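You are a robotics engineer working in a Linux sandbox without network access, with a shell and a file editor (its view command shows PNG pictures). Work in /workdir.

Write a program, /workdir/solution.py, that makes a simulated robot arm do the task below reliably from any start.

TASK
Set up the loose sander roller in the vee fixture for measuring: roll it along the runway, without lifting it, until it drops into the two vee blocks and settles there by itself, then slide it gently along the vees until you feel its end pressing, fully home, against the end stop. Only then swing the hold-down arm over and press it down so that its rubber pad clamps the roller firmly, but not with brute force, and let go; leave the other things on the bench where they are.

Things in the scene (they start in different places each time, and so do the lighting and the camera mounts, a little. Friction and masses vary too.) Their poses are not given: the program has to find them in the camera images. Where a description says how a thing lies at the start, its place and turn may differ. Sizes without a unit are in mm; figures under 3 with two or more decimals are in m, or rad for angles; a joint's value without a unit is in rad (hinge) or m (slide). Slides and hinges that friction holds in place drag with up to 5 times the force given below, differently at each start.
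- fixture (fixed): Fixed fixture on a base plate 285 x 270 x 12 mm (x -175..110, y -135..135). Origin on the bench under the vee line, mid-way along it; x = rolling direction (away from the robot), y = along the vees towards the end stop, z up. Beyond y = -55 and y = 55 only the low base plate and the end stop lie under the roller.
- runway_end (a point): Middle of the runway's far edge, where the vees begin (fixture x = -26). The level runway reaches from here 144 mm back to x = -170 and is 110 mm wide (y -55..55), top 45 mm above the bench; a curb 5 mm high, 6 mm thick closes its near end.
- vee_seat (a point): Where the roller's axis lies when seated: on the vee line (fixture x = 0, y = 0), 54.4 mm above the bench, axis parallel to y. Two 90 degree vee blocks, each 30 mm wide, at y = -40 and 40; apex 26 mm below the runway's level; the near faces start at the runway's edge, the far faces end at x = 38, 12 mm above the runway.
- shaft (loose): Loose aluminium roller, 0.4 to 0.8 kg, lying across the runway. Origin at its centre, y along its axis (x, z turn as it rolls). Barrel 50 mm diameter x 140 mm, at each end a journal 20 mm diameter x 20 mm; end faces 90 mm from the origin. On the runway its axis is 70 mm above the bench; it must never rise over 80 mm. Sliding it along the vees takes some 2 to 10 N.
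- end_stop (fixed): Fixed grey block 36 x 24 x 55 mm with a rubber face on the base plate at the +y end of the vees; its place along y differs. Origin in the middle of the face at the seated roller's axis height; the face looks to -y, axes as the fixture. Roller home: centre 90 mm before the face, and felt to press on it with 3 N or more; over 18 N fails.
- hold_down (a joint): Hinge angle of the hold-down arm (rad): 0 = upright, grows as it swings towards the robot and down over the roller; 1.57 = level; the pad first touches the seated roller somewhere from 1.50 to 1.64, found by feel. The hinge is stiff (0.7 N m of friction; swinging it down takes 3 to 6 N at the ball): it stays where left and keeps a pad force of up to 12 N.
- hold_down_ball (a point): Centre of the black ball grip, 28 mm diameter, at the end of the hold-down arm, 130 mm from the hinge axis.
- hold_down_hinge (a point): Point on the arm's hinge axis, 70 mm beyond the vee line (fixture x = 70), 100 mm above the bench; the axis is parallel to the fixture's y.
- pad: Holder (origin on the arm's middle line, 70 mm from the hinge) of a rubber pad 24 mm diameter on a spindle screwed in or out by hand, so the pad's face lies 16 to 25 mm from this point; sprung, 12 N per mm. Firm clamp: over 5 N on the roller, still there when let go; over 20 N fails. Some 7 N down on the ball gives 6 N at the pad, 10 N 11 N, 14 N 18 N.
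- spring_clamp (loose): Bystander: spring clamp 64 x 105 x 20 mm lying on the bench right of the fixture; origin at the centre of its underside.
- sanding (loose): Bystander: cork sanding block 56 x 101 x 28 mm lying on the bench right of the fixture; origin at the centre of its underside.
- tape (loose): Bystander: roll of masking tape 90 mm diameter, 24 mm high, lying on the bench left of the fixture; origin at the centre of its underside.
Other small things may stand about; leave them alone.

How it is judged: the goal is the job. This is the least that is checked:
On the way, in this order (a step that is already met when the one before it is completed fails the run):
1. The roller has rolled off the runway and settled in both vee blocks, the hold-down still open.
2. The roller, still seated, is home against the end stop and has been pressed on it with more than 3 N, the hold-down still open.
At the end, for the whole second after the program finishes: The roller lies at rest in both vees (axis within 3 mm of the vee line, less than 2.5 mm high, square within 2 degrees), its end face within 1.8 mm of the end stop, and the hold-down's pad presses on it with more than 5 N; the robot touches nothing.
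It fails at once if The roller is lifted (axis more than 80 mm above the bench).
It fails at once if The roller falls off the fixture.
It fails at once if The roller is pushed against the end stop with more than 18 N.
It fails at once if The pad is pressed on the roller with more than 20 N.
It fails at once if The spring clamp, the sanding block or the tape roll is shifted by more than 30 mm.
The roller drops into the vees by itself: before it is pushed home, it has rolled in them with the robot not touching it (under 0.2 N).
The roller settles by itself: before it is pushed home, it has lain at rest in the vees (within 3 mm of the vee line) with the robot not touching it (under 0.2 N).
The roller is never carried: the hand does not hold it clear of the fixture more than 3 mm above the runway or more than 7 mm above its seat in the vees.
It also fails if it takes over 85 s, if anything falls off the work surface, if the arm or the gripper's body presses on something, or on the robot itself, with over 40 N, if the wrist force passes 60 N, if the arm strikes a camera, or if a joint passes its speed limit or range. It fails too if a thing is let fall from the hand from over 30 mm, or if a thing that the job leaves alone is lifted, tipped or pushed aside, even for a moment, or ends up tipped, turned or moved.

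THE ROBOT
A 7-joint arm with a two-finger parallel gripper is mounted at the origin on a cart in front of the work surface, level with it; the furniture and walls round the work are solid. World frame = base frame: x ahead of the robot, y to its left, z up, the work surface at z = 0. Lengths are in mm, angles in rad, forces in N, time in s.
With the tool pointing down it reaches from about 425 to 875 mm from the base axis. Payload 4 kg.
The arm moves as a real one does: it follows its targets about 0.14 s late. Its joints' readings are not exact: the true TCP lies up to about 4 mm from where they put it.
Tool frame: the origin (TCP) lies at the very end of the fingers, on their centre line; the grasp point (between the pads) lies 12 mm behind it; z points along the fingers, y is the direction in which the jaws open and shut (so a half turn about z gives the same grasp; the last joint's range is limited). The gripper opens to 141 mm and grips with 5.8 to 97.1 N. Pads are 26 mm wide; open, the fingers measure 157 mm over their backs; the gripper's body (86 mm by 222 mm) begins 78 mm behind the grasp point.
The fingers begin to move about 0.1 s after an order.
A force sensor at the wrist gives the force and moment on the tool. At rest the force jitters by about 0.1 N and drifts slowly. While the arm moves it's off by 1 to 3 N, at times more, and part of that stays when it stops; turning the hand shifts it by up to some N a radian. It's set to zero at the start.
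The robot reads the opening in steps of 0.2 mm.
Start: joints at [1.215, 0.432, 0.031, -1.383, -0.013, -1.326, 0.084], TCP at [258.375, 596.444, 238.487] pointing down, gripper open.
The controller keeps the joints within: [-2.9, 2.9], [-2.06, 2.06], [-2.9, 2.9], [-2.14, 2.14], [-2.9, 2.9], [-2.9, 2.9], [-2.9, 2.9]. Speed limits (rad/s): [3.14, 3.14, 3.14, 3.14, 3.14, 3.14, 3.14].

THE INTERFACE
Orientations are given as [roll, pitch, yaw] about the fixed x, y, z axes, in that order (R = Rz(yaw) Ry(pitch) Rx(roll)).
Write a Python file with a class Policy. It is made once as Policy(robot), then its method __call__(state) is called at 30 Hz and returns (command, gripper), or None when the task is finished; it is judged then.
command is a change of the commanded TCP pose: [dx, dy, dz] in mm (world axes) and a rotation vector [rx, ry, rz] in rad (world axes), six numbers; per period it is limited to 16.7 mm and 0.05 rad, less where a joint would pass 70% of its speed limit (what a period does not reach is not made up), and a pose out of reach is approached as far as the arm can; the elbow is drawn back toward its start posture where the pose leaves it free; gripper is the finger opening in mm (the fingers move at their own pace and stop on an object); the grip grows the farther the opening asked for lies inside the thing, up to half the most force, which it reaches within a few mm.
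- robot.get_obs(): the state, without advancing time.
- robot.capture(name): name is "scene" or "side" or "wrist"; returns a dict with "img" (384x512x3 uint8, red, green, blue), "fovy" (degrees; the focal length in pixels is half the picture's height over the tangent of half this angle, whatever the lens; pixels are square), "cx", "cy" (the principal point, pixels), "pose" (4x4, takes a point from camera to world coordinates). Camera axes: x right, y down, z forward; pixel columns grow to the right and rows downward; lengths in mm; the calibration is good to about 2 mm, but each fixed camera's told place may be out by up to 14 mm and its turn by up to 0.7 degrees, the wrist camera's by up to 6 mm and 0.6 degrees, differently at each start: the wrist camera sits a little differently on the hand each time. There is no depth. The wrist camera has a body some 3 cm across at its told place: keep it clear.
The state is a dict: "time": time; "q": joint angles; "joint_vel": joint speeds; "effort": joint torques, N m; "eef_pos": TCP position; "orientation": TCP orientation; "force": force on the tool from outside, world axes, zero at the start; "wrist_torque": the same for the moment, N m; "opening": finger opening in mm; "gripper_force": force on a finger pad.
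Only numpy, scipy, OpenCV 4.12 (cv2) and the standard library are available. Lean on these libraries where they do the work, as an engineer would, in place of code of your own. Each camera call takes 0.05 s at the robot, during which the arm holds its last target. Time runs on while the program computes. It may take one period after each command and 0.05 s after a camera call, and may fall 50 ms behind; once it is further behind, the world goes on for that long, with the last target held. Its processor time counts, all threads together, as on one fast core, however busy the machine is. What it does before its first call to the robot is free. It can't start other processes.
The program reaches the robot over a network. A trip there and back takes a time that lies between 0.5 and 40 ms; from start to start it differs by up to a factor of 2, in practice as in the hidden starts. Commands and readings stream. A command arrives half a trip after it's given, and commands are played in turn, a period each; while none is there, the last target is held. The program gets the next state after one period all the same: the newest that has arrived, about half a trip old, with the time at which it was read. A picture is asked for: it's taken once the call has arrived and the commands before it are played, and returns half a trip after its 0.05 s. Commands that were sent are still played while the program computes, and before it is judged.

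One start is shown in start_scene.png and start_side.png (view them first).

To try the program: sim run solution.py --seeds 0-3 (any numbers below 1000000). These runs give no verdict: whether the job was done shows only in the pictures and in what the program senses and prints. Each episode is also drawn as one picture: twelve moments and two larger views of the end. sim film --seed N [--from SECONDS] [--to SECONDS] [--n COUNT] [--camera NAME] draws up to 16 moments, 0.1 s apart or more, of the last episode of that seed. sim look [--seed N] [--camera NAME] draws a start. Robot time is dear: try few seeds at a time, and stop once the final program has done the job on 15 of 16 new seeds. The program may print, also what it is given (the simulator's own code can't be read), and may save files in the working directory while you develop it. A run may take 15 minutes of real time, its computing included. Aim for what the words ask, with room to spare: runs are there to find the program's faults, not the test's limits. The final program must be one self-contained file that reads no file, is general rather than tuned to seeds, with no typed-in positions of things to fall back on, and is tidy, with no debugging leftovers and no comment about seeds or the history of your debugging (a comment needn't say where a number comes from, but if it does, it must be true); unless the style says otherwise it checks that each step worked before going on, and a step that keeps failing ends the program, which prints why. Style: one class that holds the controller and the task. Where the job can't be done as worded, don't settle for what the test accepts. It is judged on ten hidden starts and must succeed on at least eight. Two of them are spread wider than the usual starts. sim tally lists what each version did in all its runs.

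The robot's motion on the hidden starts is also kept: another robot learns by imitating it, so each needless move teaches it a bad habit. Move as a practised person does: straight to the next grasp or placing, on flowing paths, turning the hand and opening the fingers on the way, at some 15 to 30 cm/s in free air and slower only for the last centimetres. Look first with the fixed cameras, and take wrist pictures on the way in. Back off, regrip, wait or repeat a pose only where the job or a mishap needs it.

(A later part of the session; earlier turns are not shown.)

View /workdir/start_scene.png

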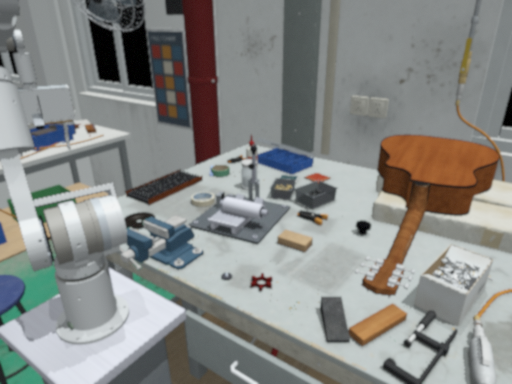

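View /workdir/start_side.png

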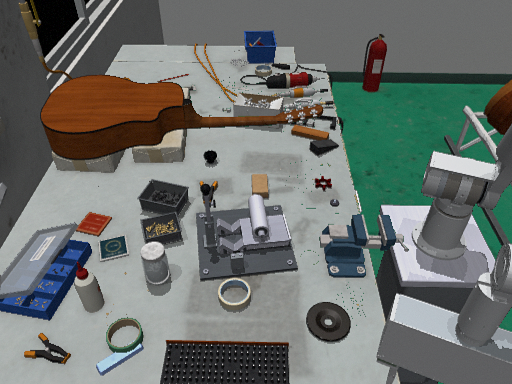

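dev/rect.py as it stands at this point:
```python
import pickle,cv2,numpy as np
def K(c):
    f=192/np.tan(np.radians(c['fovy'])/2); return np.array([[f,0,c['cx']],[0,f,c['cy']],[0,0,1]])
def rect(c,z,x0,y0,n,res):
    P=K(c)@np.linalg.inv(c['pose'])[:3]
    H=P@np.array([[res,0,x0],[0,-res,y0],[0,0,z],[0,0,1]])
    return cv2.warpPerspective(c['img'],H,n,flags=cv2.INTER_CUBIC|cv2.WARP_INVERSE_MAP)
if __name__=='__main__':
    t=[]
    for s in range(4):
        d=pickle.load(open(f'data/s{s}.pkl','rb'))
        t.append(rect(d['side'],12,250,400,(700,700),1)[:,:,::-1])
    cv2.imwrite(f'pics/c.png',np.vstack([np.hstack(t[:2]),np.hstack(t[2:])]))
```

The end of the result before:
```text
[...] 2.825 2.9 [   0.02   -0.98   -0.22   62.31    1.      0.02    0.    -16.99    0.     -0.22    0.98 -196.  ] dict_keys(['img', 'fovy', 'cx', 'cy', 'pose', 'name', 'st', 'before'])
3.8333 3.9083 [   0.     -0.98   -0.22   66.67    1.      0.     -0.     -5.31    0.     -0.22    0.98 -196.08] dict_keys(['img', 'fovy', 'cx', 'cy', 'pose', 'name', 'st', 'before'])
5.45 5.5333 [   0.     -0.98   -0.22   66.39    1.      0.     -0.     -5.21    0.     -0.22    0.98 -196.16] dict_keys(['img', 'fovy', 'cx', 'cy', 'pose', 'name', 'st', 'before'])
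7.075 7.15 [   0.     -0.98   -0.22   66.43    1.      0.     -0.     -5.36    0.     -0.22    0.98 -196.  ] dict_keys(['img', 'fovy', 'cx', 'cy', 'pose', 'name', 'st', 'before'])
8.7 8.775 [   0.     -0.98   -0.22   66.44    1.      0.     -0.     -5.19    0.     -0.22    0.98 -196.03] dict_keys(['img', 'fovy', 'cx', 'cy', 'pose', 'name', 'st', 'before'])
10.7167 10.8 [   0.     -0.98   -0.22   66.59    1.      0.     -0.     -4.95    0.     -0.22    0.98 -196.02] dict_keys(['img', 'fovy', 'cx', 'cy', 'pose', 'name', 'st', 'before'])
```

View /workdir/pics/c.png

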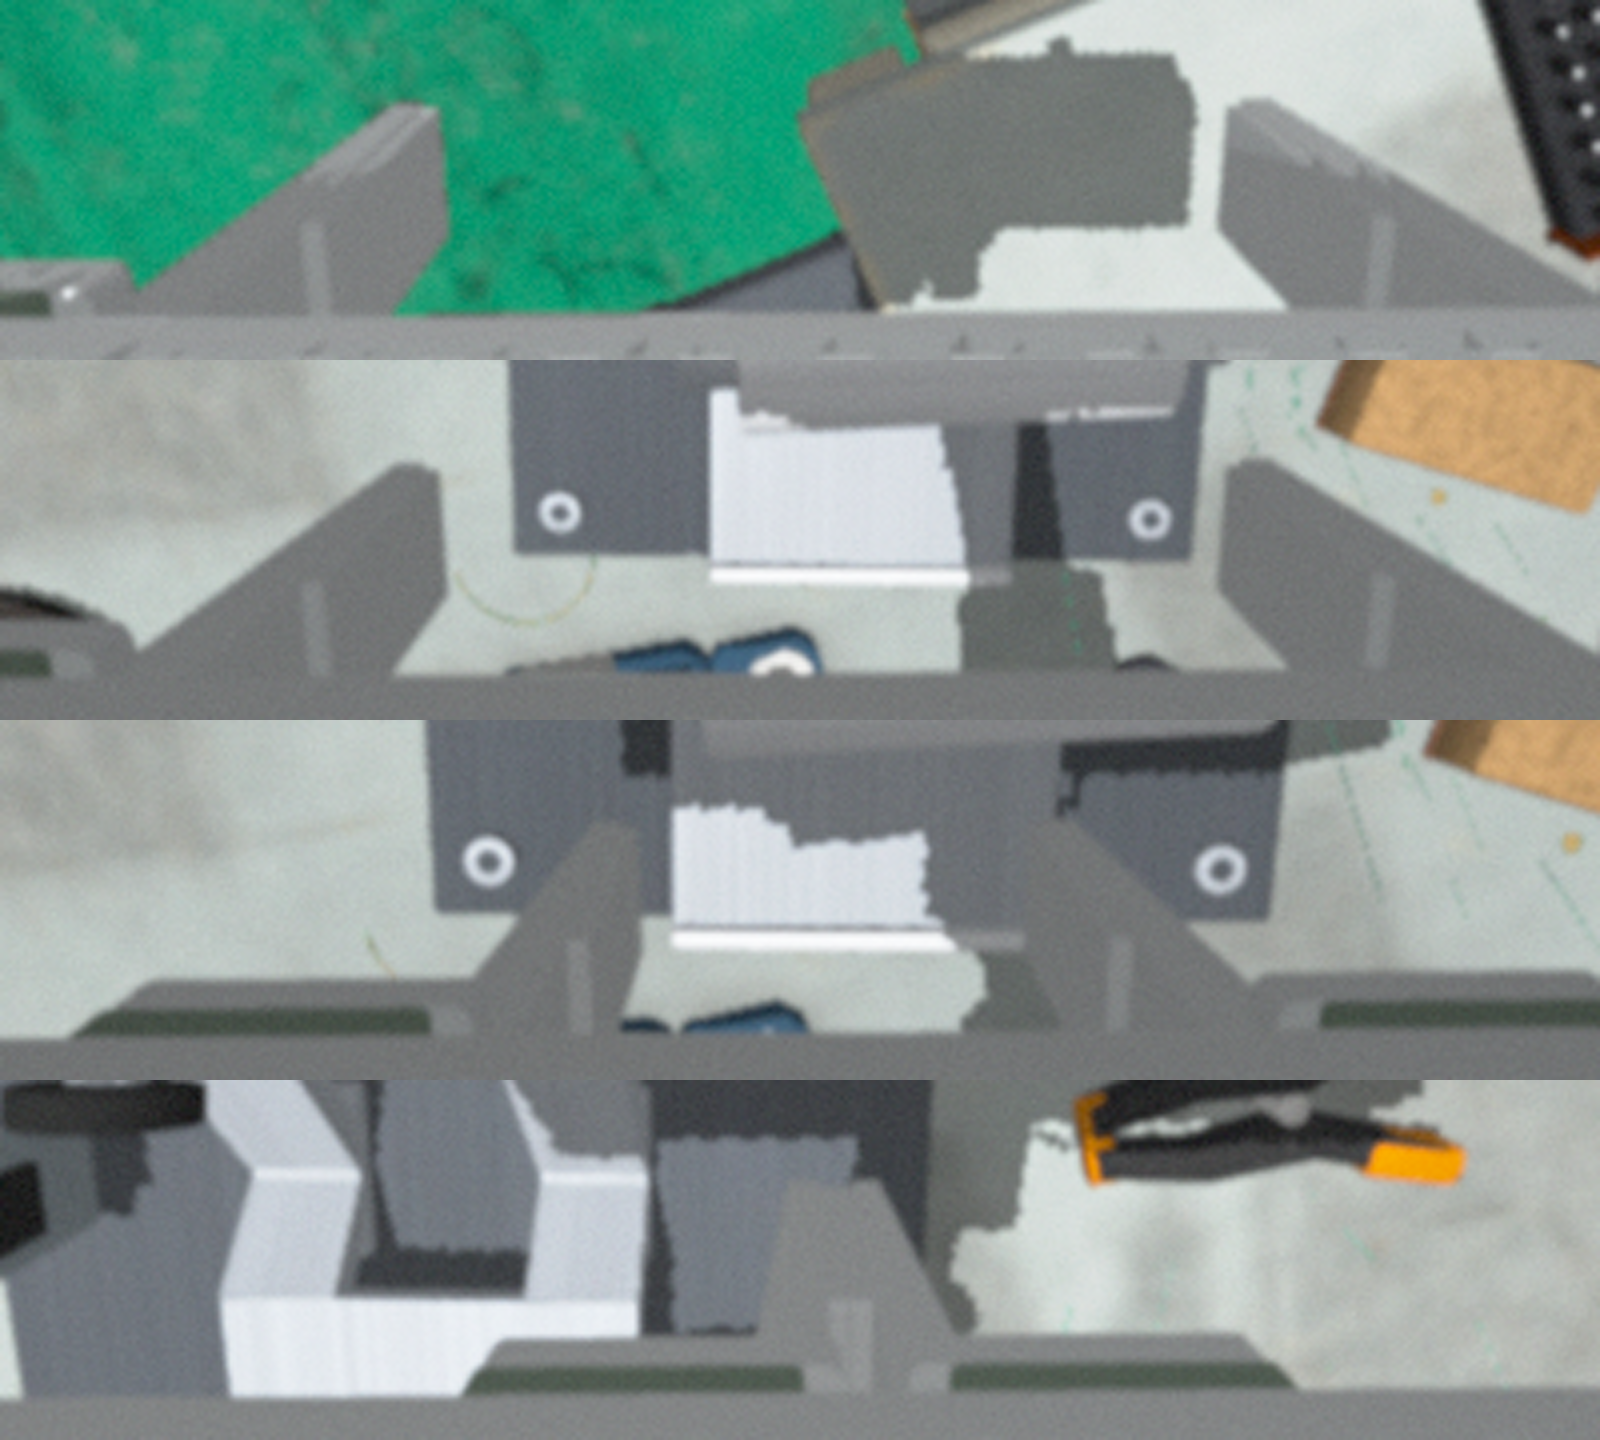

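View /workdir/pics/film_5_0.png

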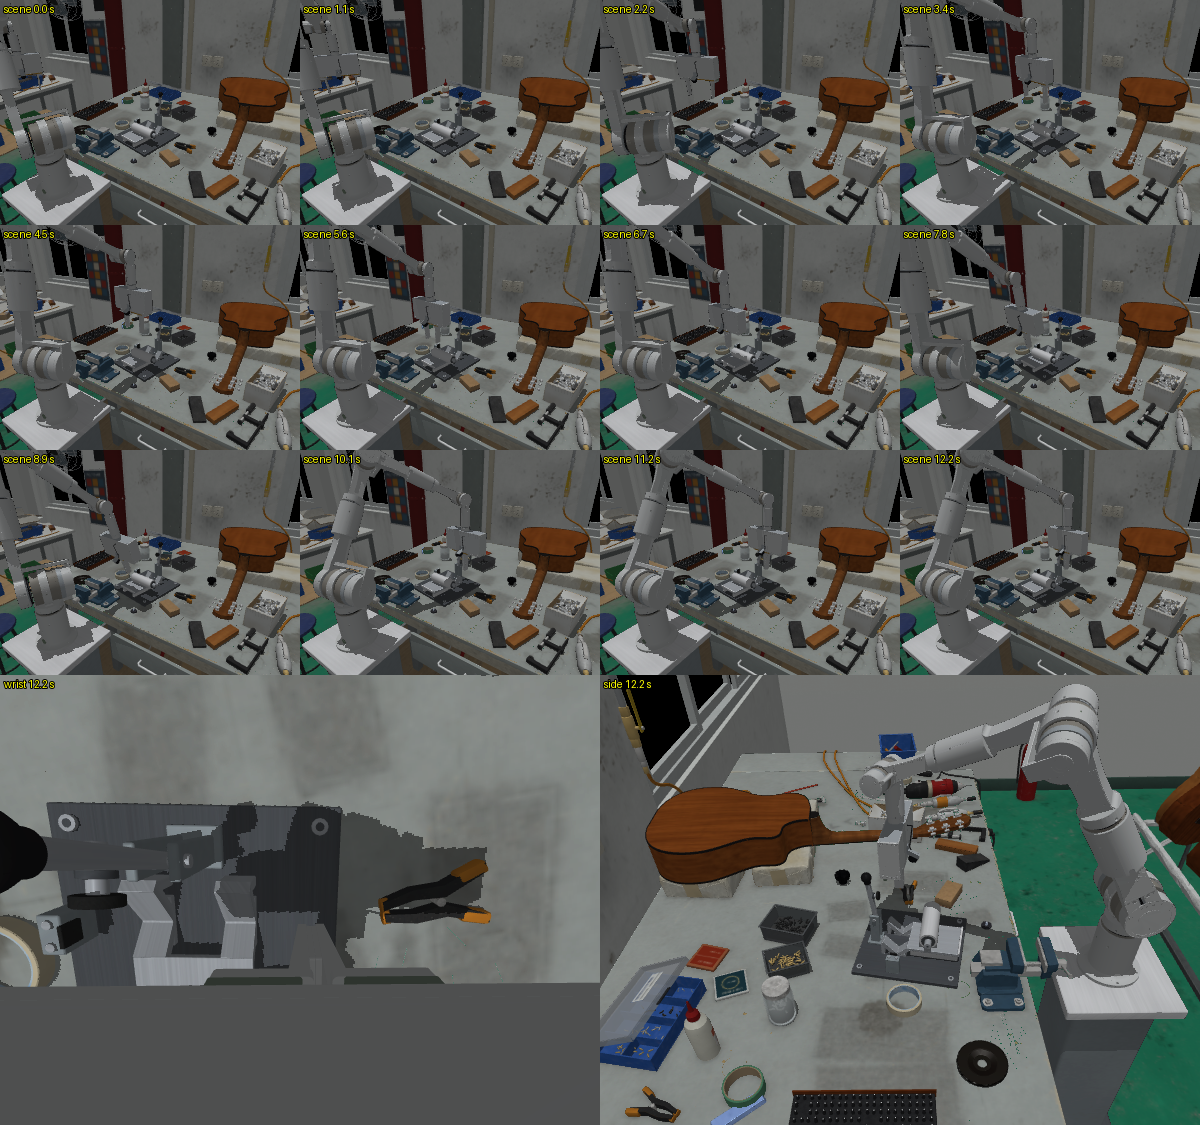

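```bash
cd /workdir; cat > dev/cal.py <<'E'
import pickle,cv2,numpy as np,sys
sys.path.insert(0,'dev')
from rect import K
from scipy.spatial.transform import Rotation as Rot
from scipy.optimize import least_squares
np.set_printoptions(precision=2,suppress=True,linewidth=200)
log,pics=pickle.load(open('data/probe1.pkl','rb'))
P=np.array([l['eef_pos'] for l in log]);Z=np.array([Rot.from_euler('xyz',l['orientation']).as_matrix()[:,2] for l in log]);q=np.array([l['q'] for l in log])
def f(x): return np.linalg.norm(P-x[0]*Z-[0,0,x[1]],axis=1)-np.sqrt(x[2]**2+x[3]**2+2*x[2]*x[3]*np.cos(q[:,3]+x[4]))
r=least_squares(f,[300,300,450,500,0]);print(r.x,np.abs(r.fun).max())
x=r.x
for q4 in (-2.14,-2.1):
  d=np.sqrt(x[2]**2+x[3]**2+2*x[2]*x[3]*np.cos(q4+x[4]))
  for z in (56,130,240): print(q4,z,[np.sqrt(d*d-(z+x[0]*np.cos(t)-x[1])**2)+x[0]*np.sin(t) for t in (-.2,-.1,0,.1,.2,.35)])
W=[c for c in pics if c['name']=='wrist']
def rect(c,T,z,res=.5):
    Pm=K(c)@(np.linalg.inv(c['pose'])@T)[:3]
    H=Pm@np.array([[res,0,-200],[0,-res,160],[0,0,z],[0,0,1]])
    return cv2.warpPerspective(c['img'],H,(int(340/res),int(320/res)),flags=cv2.INTER_CUBIC|cv2.WARP_INVERSE_MAP)
T=np.eye(4);T[:3,:3]=Rot.from_euler('z',-.183).as_matrix();T[:2,3]=562,-70
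cv2.imwrite('pics/c.png',np.vstack([np.hstack([rect(W[i],T,12)[:,:,::-1] for i in j]) for j in ((2,3),(4,7))]))
E
python3 dev/cal.py
```

View /workdir/pics/c.png

```text
[ 99.08  97.76 429.67 828.87  -0.78] 13.961976008115812
-2.14 56 [np.float64(397.57501519555507), np.float64(407.1686910897093), np.float64(416.9924458268967), np.float64(426.95169195982857), np.float64(436.94335173049006), np.float64(451.7485448260359)]
-2.14 130 [np.float64(380.86258461862275), np.float64(390.17428903435024), np.float64(399.9035812091932), np.float64(409.9572899044695), np.float64(420.23092115355774), np.float64(435.8007828085727)]
-2.14 240 [np.float64(326.5543479689004), np.float64(335.31921933526274), np.float64(344.8648751857207), np.float64(355.102220205382), np.float64(365.9226845038354), np.float64(382.9656418541594)]
-2.1 56 [np.float64(405.7435917595584), np.float64(415.3410902398101), np.float64(425.1661471637667), np.float64(435.1240911099294), np.float64(445.1119282944934), np.float64(459.9072442614817)]
-2.1 130 [np.float64(389.3650391208063), np.float64(398.6867524384463), np.float64(408.41942544560993), np.float64(418.4697533085656), np.float64(428.73337565574127), np.float64(444.2767197771447)]
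-2.1 240 [np.float64(336.35608639897606), np.float64(345.1493336414286), np.float64(354.7045741941413), np.float64(364.9323345115479), np.float64(375.72442293391106), np.float64(392.69216986729566)]
```

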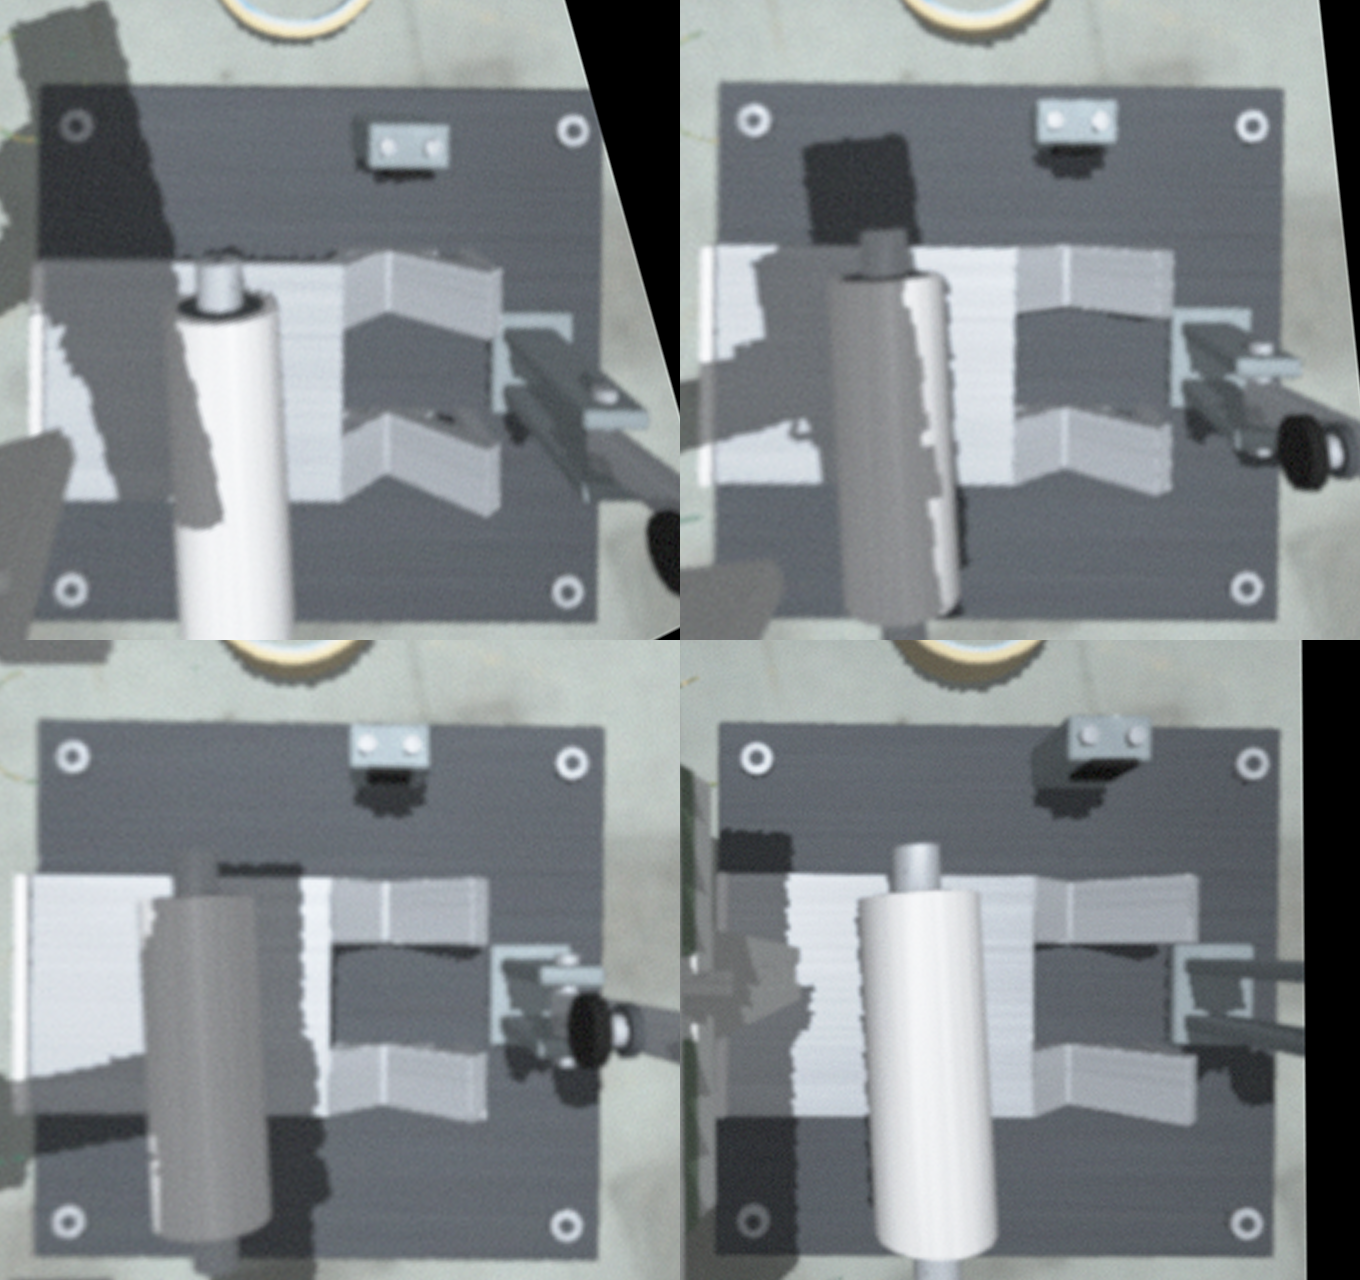

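```bash
cd /workdir; cat > dev/kin.py <<'E'
import pickle,numpy as np,itertools
from scipy.spatial.transform import Rotation as Rot
from scipy.optimize import least_squares
np.set_printoptions(precision=2,suppress=True,linewidth=200)
log,pics=pickle.load(open('data/probe1.pkl','rb'))
P=np.array([l['eef_pos'] for l in log]);R=Rot.from_euler('xyz',[l['orientation'] for l in log]);q=np.array([l['q'] for l in log])
def chain(q,sg):
    out=[];C=Rot.identity(len(q))
    for i,a in enumerate('zyzyzyz'):
        C=C*Rot.from_euler(a,sg[i]*q[:,i]); out.append(C)
    return out
best=[]
for sg in itertools.product((1,-1),repeat=7):
    E=chain(q[::10],sg)[-1].inv()*R[::10]; best.append(((E*E[0].inv()).magnitude().max(),sg))
best.sort();print(best[:3]);sg=best[0][1]
C=chain(q,sg)
A=np.concatenate([np.tile(np.eye(3)[:,2:],(len(q),1,1))]+[C[i].as_matrix()[:,:,k] for i,k in ((0,[0]),(1,[0,2]),(2,[0,1]),(3,[0,2]),(4,[0,1]),(5,[2]))],axis=2)
x=np.linalg.lstsq(A.reshape(-1,A.shape[2]),P.ravel(),rcond=None)[0];print(x,np.abs(A@x-P).max())
def fk(q):
    C=chain(q[None],sg)
    A=np.concatenate([np.eye(3)[None,:,2:]]+[C[i].as_matrix()[:,:,k] for i,k in ((0,[0]),(1,[0,2]),(2,[0,1]),(3,[0,2]),(4,[0,1]),(5,[2]))],axis=2)
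    return (A@x)[0],C[-1].as_matrix()[0][:,2]
for z in (56,130,240):
  o=[]
  for t in (-.2,-.1,0,.1,.2,.35):
    g=lambda v:fk(np.array([0,v[0],0,-2.12,0,v[1],0]))
    r=least_squares(lambda v:[g(v)[0][2]-z,300*(g(v)[1][0]-np.sin(t))],[.2,-1]);o.append(g(r.x)[0][0])
  print(z,np.array(o))
E
python3 dev/kin.py
cat > dev/cal2.py <<'E'
import pickle,cv2,numpy as np,sys
sys.path.insert(0,'dev')
from rect import K
from scipy.spatial.transform import Rotation as Rot
from scipy.optimize import least_squares
from scipy.ndimage import map_coordinates
np.set_printoptions(precision=2,suppress=True,linewidth=200)
log,pics=pickle.load(open('data/probe1.pkl','rb'))
W=[c for c in pics if c['name']=='wrist']
def M(v):
    T=np.eye(4);T[:3,:3]=Rot.from_rotvec(v[3:6]).as_matrix();T[:3,3]=v[:3];return T
def proj(c,T,X):
    Y=np.c_[X,np.ones(len(X))]@(K(c)@(np.linalg.inv(c['pose'])@T)[:3]).T;return Y[:,:2]/Y[:,2:]
T0=M([556,-70,0,0,0,-.193])
yy,xx=np.mgrid[-24:25,-24:25]*.5;rr=np.hypot(xx,yy);ring=cv2.GaussianBlur(((rr<8)&(rr>3.7)).astype(np.float32),(0,0),2)
B=np.array([[-158,118,13],[-158,-118,13],[93,118,13],[93,-118,13.]])
obs=[];edg=[]
segs=[((-175,135,12),(110,135,12),(0,1,0)),((-175,-135,12),(110,-135,12),(0,-1,0)),((-175,-135,12),(-175,135,12),(-1,0,0)),((110,-135,12),(110,135,12),(1,0,0)),((-26,-22,45),(-26,22,45),(1,0,0)),((-160,55,45),(-30,55,45),(0,1,0)),((-160,-55,45),(-30,-55,45),(0,-1,0))]
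idx=(2,3,4,5,7)
for k,i in enumerate(idx):
    c=W[i];g=cv2.cvtColor(c['img'],cv2.COLOR_RGB2GRAY).astype(np.float32);o=[]
    for b in range(4):
        y,x=np.mgrid[-60:61,-60:61]*.5;X=B[b]+np.c_[x.ravel(),y.ravel(),0*x.ravel()];uv=proj(c,T0,X)
        p=map_coordinates(g,uv.T[::-1],order=3).reshape(x.shape);s=cv2.resize(cv2.matchTemplate(p,ring,cv2.TM_CCOEFF_NORMED),None,fx=5,fy=5,interpolation=cv2.INTER_CUBIC)
        _,m,_,l=cv2.minMaxLoc(s);d=((np.array(l)-2)/5-36)*.5
        if m>.8: obs.append((k,b,proj(c,T0,[B[b]+[*d,0]])[0]));o.append(d)
        print(i,b,round(m,2),d)
    T=T0@M([*np.mean(o,0),0,0,0,0])
    for si,(a,b,n) in enumerate(segs):
        if si==0 and i==2 or si==5 and i in(2,3): continue
        for X in np.linspace(a,b,24)[1:-1]:
            t=np.linspace(-4,4,81);uv=proj(c,T,X+t[:,None]*n);p=map_coordinates(g,uv.T[::-1],order=3);d=np.gradient(p)*(1 if si<4 else -1)*10
            j=d.argmax()
            if d[j]>15 and 5<j<75 and uv.min()>3:
                jj=np.interp((p[max(j-25,0)]+p[min(j+25,80)])/2*(1 if si<4 else -1),np.maximum.accumulate(p[max(j-25,0):j+25]*(1 if si<4 else -1)),np.arange(81)[max(j-25,0):j+25])
                edg.append((k,si,X,uv[int(round(jj))],(uv[-1]-uv[0])/np.linalg.norm(uv[-1]-uv[0]),a,b))
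def res(x):
    Bx=np.array([[x[0],x[2],x[3]],[x[0],-x[2],x[3]],[x[1],x[2],x[3]],[x[1],-x[2],x[3]]]);Ts=[T0@M(x[6+6*k:12+6*k]) for k in range(len(idx))]
    def und(uv,c):
        d=(uv-[c['cx'],c['cy']])/284;return uv+d*284*x[4]*(d@d)
    r=[proj(W[idx[k]],Ts[k],[Bx[b]])[0]-und(uv,W[idx[k]]) for k,b,uv in obs];e=[]
    for k,si,X,uv,n,a,b in edg:
        A,Bb=proj(W[idx[k]],Ts[k],[a,b]);t=(Bb-A)/np.linalg.norm(Bb-A);nn=np.array([-t[1],t[0]]);nn*=np.sign(nn@n)
        e.append((und(uv,W[idx[k]])-A)@nn-x[5]*(1 if si<4 else -1))
    return np.r_[np.ravel(r)*3,e]
r=least_squares(res,np.r_[-158,93,118,13,0,0,np.zeros(6*len(idx))],loss='cauchy',f_scale=.4,x_scale='jac')
print(r.x[:6],r.x[4]);print(r.x[6:].reshape(-1,6)*[1,1,1,57.3,57.3,57.3]);print(r.fun[:2*len(obs)]/3);e=r.fun[2*len(obs):]
for si in range(7): print(si,np.median([v for v,E in zip(e,edg) if E[1]==si]))
E
python3 dev/cal2.py
```

```text
[(np.float64(7.061625339853857e-16), (1, 1, 1, -1, 1, -1, 1)), (np.float64(0.5282418890192674), (1, -1, 1, 1, 1, 1, 1)), (np.float64(0.673047612606368), (1, 1, 1, 1, -1, 1, 1))]
[158.62  52.79 -54.21 517.78   8.33  30.74  99.47 425.83 -64.13 -78.64 261.15] 24.93167982063656
56 [370.   394.17 419.68 446.31 473.77 515.67]
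130 [329.63 352.71 377.86 404.86 433.4  478.17]
240 [215.26 234.81 258.73 286.95 319.03 372.57]
2 0 0.58 [  1.3 -18.2]
2 1 0.98 [  0.8 -16.7]
2 2 0.55 [ -2.2 -18.2]
2 3 0.99 [ -2.4 -15.2]
3 0 0.97 [ -0.1 -18.2]
3 1 0.45 [  8.6 -12.3]
3 2 0.95 [ -2.3 -18.2]
3 3 0.99 [ -2.8 -13.4]
4 0 0.98 [ -0.7 -16.8]
4 1 0.98 [ -0.3 -12.8]
4 2 0.99 [ -2.3 -17.3]
4 3 0.99 [ -2.8 -12.3]
5 0 0.99 [ -0.2 -16.9]
5 1 0.99 [  0.3 -13.7]
5 2 0.63 [ -3.2 -17.6]
5 3 0.82 [ -2.3 -12.8]
7 0 0.99 [  1.2 -17.5]
7 1 0.97 [  1.7 -12.4]
7 2 0.99 [ -2.3 -17.7]
7 3 1.0 [ -3.2 -11.3]
[-155.57   92.53  115.52   16.85    0.01   -0.11] 0.007154161022903508
[[ -0.37 -19.96  -4.94   0.17  -0.34   0.23]
 [ -2.   -15.96  -1.88   0.17   0.31   0.01]
 [ -2.07 -14.87  -2.06   0.44   0.25  -0.02]
 [ -1.44 -15.34  -1.92   0.32   0.31  -0.01]
 [ -1.23 -15.06  -4.14   0.42   0.2    0.09]]
[ 0.09 -1.27  0.02 -0.07  0.01  0.18  0.16  0.02  0.01 -0.03 -0.02 -0.01  0.06 -0.11 -0.06 -0.04  0.07  0.03  0.1  -0.1  -0.04 -0.06 -0.05  0.04  0.14  0.18  0.09  0.12  0.05  0.02  0.1   0.02]
0 -0.03922726739816698
1 0.007062639694422751
2 -0.016165920955050123
3 0.04301129809490964
4 -0.03516698384037731
5 -0.019633992575338738
6 0.021168079631970038
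```

```bash
cd /workdir; sed -i 's/T0=M(\[556,-70,0,0,0,-.193\])/T0=M([552,-85,-2,0,0,-.193])/; s/B=np.array(\[\[-158.*/B=np.array([[-155,115,17],[-155,-115,17],[92,115,17],[92,-115,17.]])/; s/if m>.8/if m>.9/; s/idx=(2,3,4,5,7)/idx=(1,2,3,4,5,6,7,8)/' dev/cal2.py; python3 dev/cal2.py
sed -i 's/((0,\[0\]),(1,\[0,2\]),(2,\[0,1\]),(3,\[0,2\]),(4,\[0,1\]),(5,\[2\]))/((0,[0,1]),(1,[0,2]),(2,[0,1]),(3,[0,2]),(4,[0,1]),(5,[0,2]),(6,[0,1]))/' dev/kin.py; python3 dev/kin.py
```

```text
1 0 0.96 [ 0.7 -4.4]
1 1 0.51 [-0.3 -3.3]
1 2 0.99 [-0.2 -3.9]
1 3 0.0 [-18.2 -18.2]
2 0 0.98 [-0.3 -2.3]
2 1 0.98 [-0.8 -2.8]
2 2 0.94 [-1.  -2.3]
2 3 0.99 [-1.2 -1.3]
3 0 0.98 [-1.4 -0.2]
3 1 0.45 [7.2 0.9]
3 2 0.99 [-0.8 -0.6]
3 3 0.99 [-1.3 -0.1]
4 0 0.98 [-1.8  1.3]
4 1 0.98 [-1.7  0.3]
4 2 0.99 [-0.8  0.7]
4 3 0.99 [-1.3  0.8]
5 0 0.99 [-1.3  0.9]
5 1 0.99 [-0.9 -0.3]
5 2 0.6 [-1.9  0.3]
5 3 0.82 [-1.1  0.3]
6 0 0.99 [-0.9  0.7]
6 1 0.68 [-1.  -0.6]
6 2 0.0 [-18.2 -18.2]
6 3 0.0 [-18.2 -18.2]
7 0 0.99 [-0.7  0.3]
7 1 0.97 [-0.1  0.8]
7 2 0.99 [-1.7  0.2]
7 3 0.99 [-2.3  1.9]
8 0 0.18 [-17.2  -1.3]
8 1 0.17 [ -8.8 -10.2]
8 2 0.99 [0.1 3.7]
8 3 1.0 [-0.2  1.3]
[-155.16   92.01  115.06   18.28    0.01   -0.12] 0.007820749810303763
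[[ 0.02 -2.97  2.26  0.09  0.78 -0.12]
 [-0.22 -2.4  -0.31 -0.1   0.22  0.03]
 [-0.93 -0.51  0.06  0.27  0.32 -0.02]
 [-1.    0.63  0.1   0.46  0.24 -0.03]
 [-0.37  0.11 -0.01  0.35  0.27 -0.04]
 [-0.19 -0.22  0.01  0.31  0.25 -0.03]
 [-0.37  0.48 -2.18  0.38  0.32  0.11]
 [ 0.13  1.69  3.33  0.4   0.46 -0.14]]
[-0.02  0.41 -0.04 -0.51  0.1   0.23  0.19 -0.08 -0.01 -0.1   0.03  0.13  0.01  0.2  -0.03  0.04 -0.01  0.23  0.07  0.13  0.03 -0.13  0.   -0.02  0.06  0.12  0.05 -0.03 -0.    0.01  0.16  0.02  0.05
 -0.02  0.23 -0.04  0.12 -0.05 -0.06  0.03 -0.03 -0.03  0.22 -0.06]
0 0.016246350958003627
1 -0.019602235322991338
2 -0.03204564557684321
3 0.018098709623675865
4 -0.024350171206908147
5 -0.02707510109944998
6 0.08853570864176698
[(np.float64(7.061625339853857e-16), (1, 1, 1, -1, 1, -1, 1)), (np.float64(0.5282418890192674), (1, -1, 1, 1, 1, 1, 1)), (np.float64(0.673047612606368), (1, 1, 1, 1, -1, 1, 1))]
[242.78  -0.    72.53   0.   513.17  -0.   -67.74   0.   443.92   0.   -52.65  -0.   361.75  -0.    -0.  ] 1.5347723092418164e-12
56 [369.08 402.74 438.13 474.96 512.81 570.31]
130 [333.26 365.74 400.74 437.97 476.99 537.6 ]
240 [242.52 272.12 306.13 344.35 386.26 454.16]
```

```bash
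cd /workdir; cat > dev/fing.py <<'E'
import pickle,cv2,numpy as np,sys
sys.path.insert(0,'dev')
from rect import K
from scipy.spatial.transform import Rotation as Rot
t=[]
for s in range(4):
    d=pickle.load(open(f'data/s{s}.pkl','rb'));c=d['wrist'];st=d['st']
    T=np.eye(4);T[:3,:3]=Rot.from_euler('xyz',st['orientation']).as_matrix();T[:3,3]=st['eef_pos']
    im=cv2.resize(c['img'][200:280,106:426,::-1],None,fx=5,fy=5,interpolation=cv2.INTER_CUBIC)
    for sg in(1,-1):
        h=st['opening']/2
        X=np.array([[-13,h,-30],[-13,h,0],[13,h,0],[13,h+8,0],[13,h+10.5,-45]])*[1,sg,1]
        Y=np.c_[X,np.ones(len(X))]@(K(c)@(np.linalg.inv(c['pose'])@T)[:3]).T;uv=(Y[:,:2]/Y[:,2:]-[106,200]+.5)*5-.5
        cv2.polylines(im,[np.int32(uv)],False,(0,0,255),1)
    t.append(im)
cv2.imwrite('pics/c.png',np.vstack(t))
E
python3 dev/fing.py
```

View /workdir/pics/c.png

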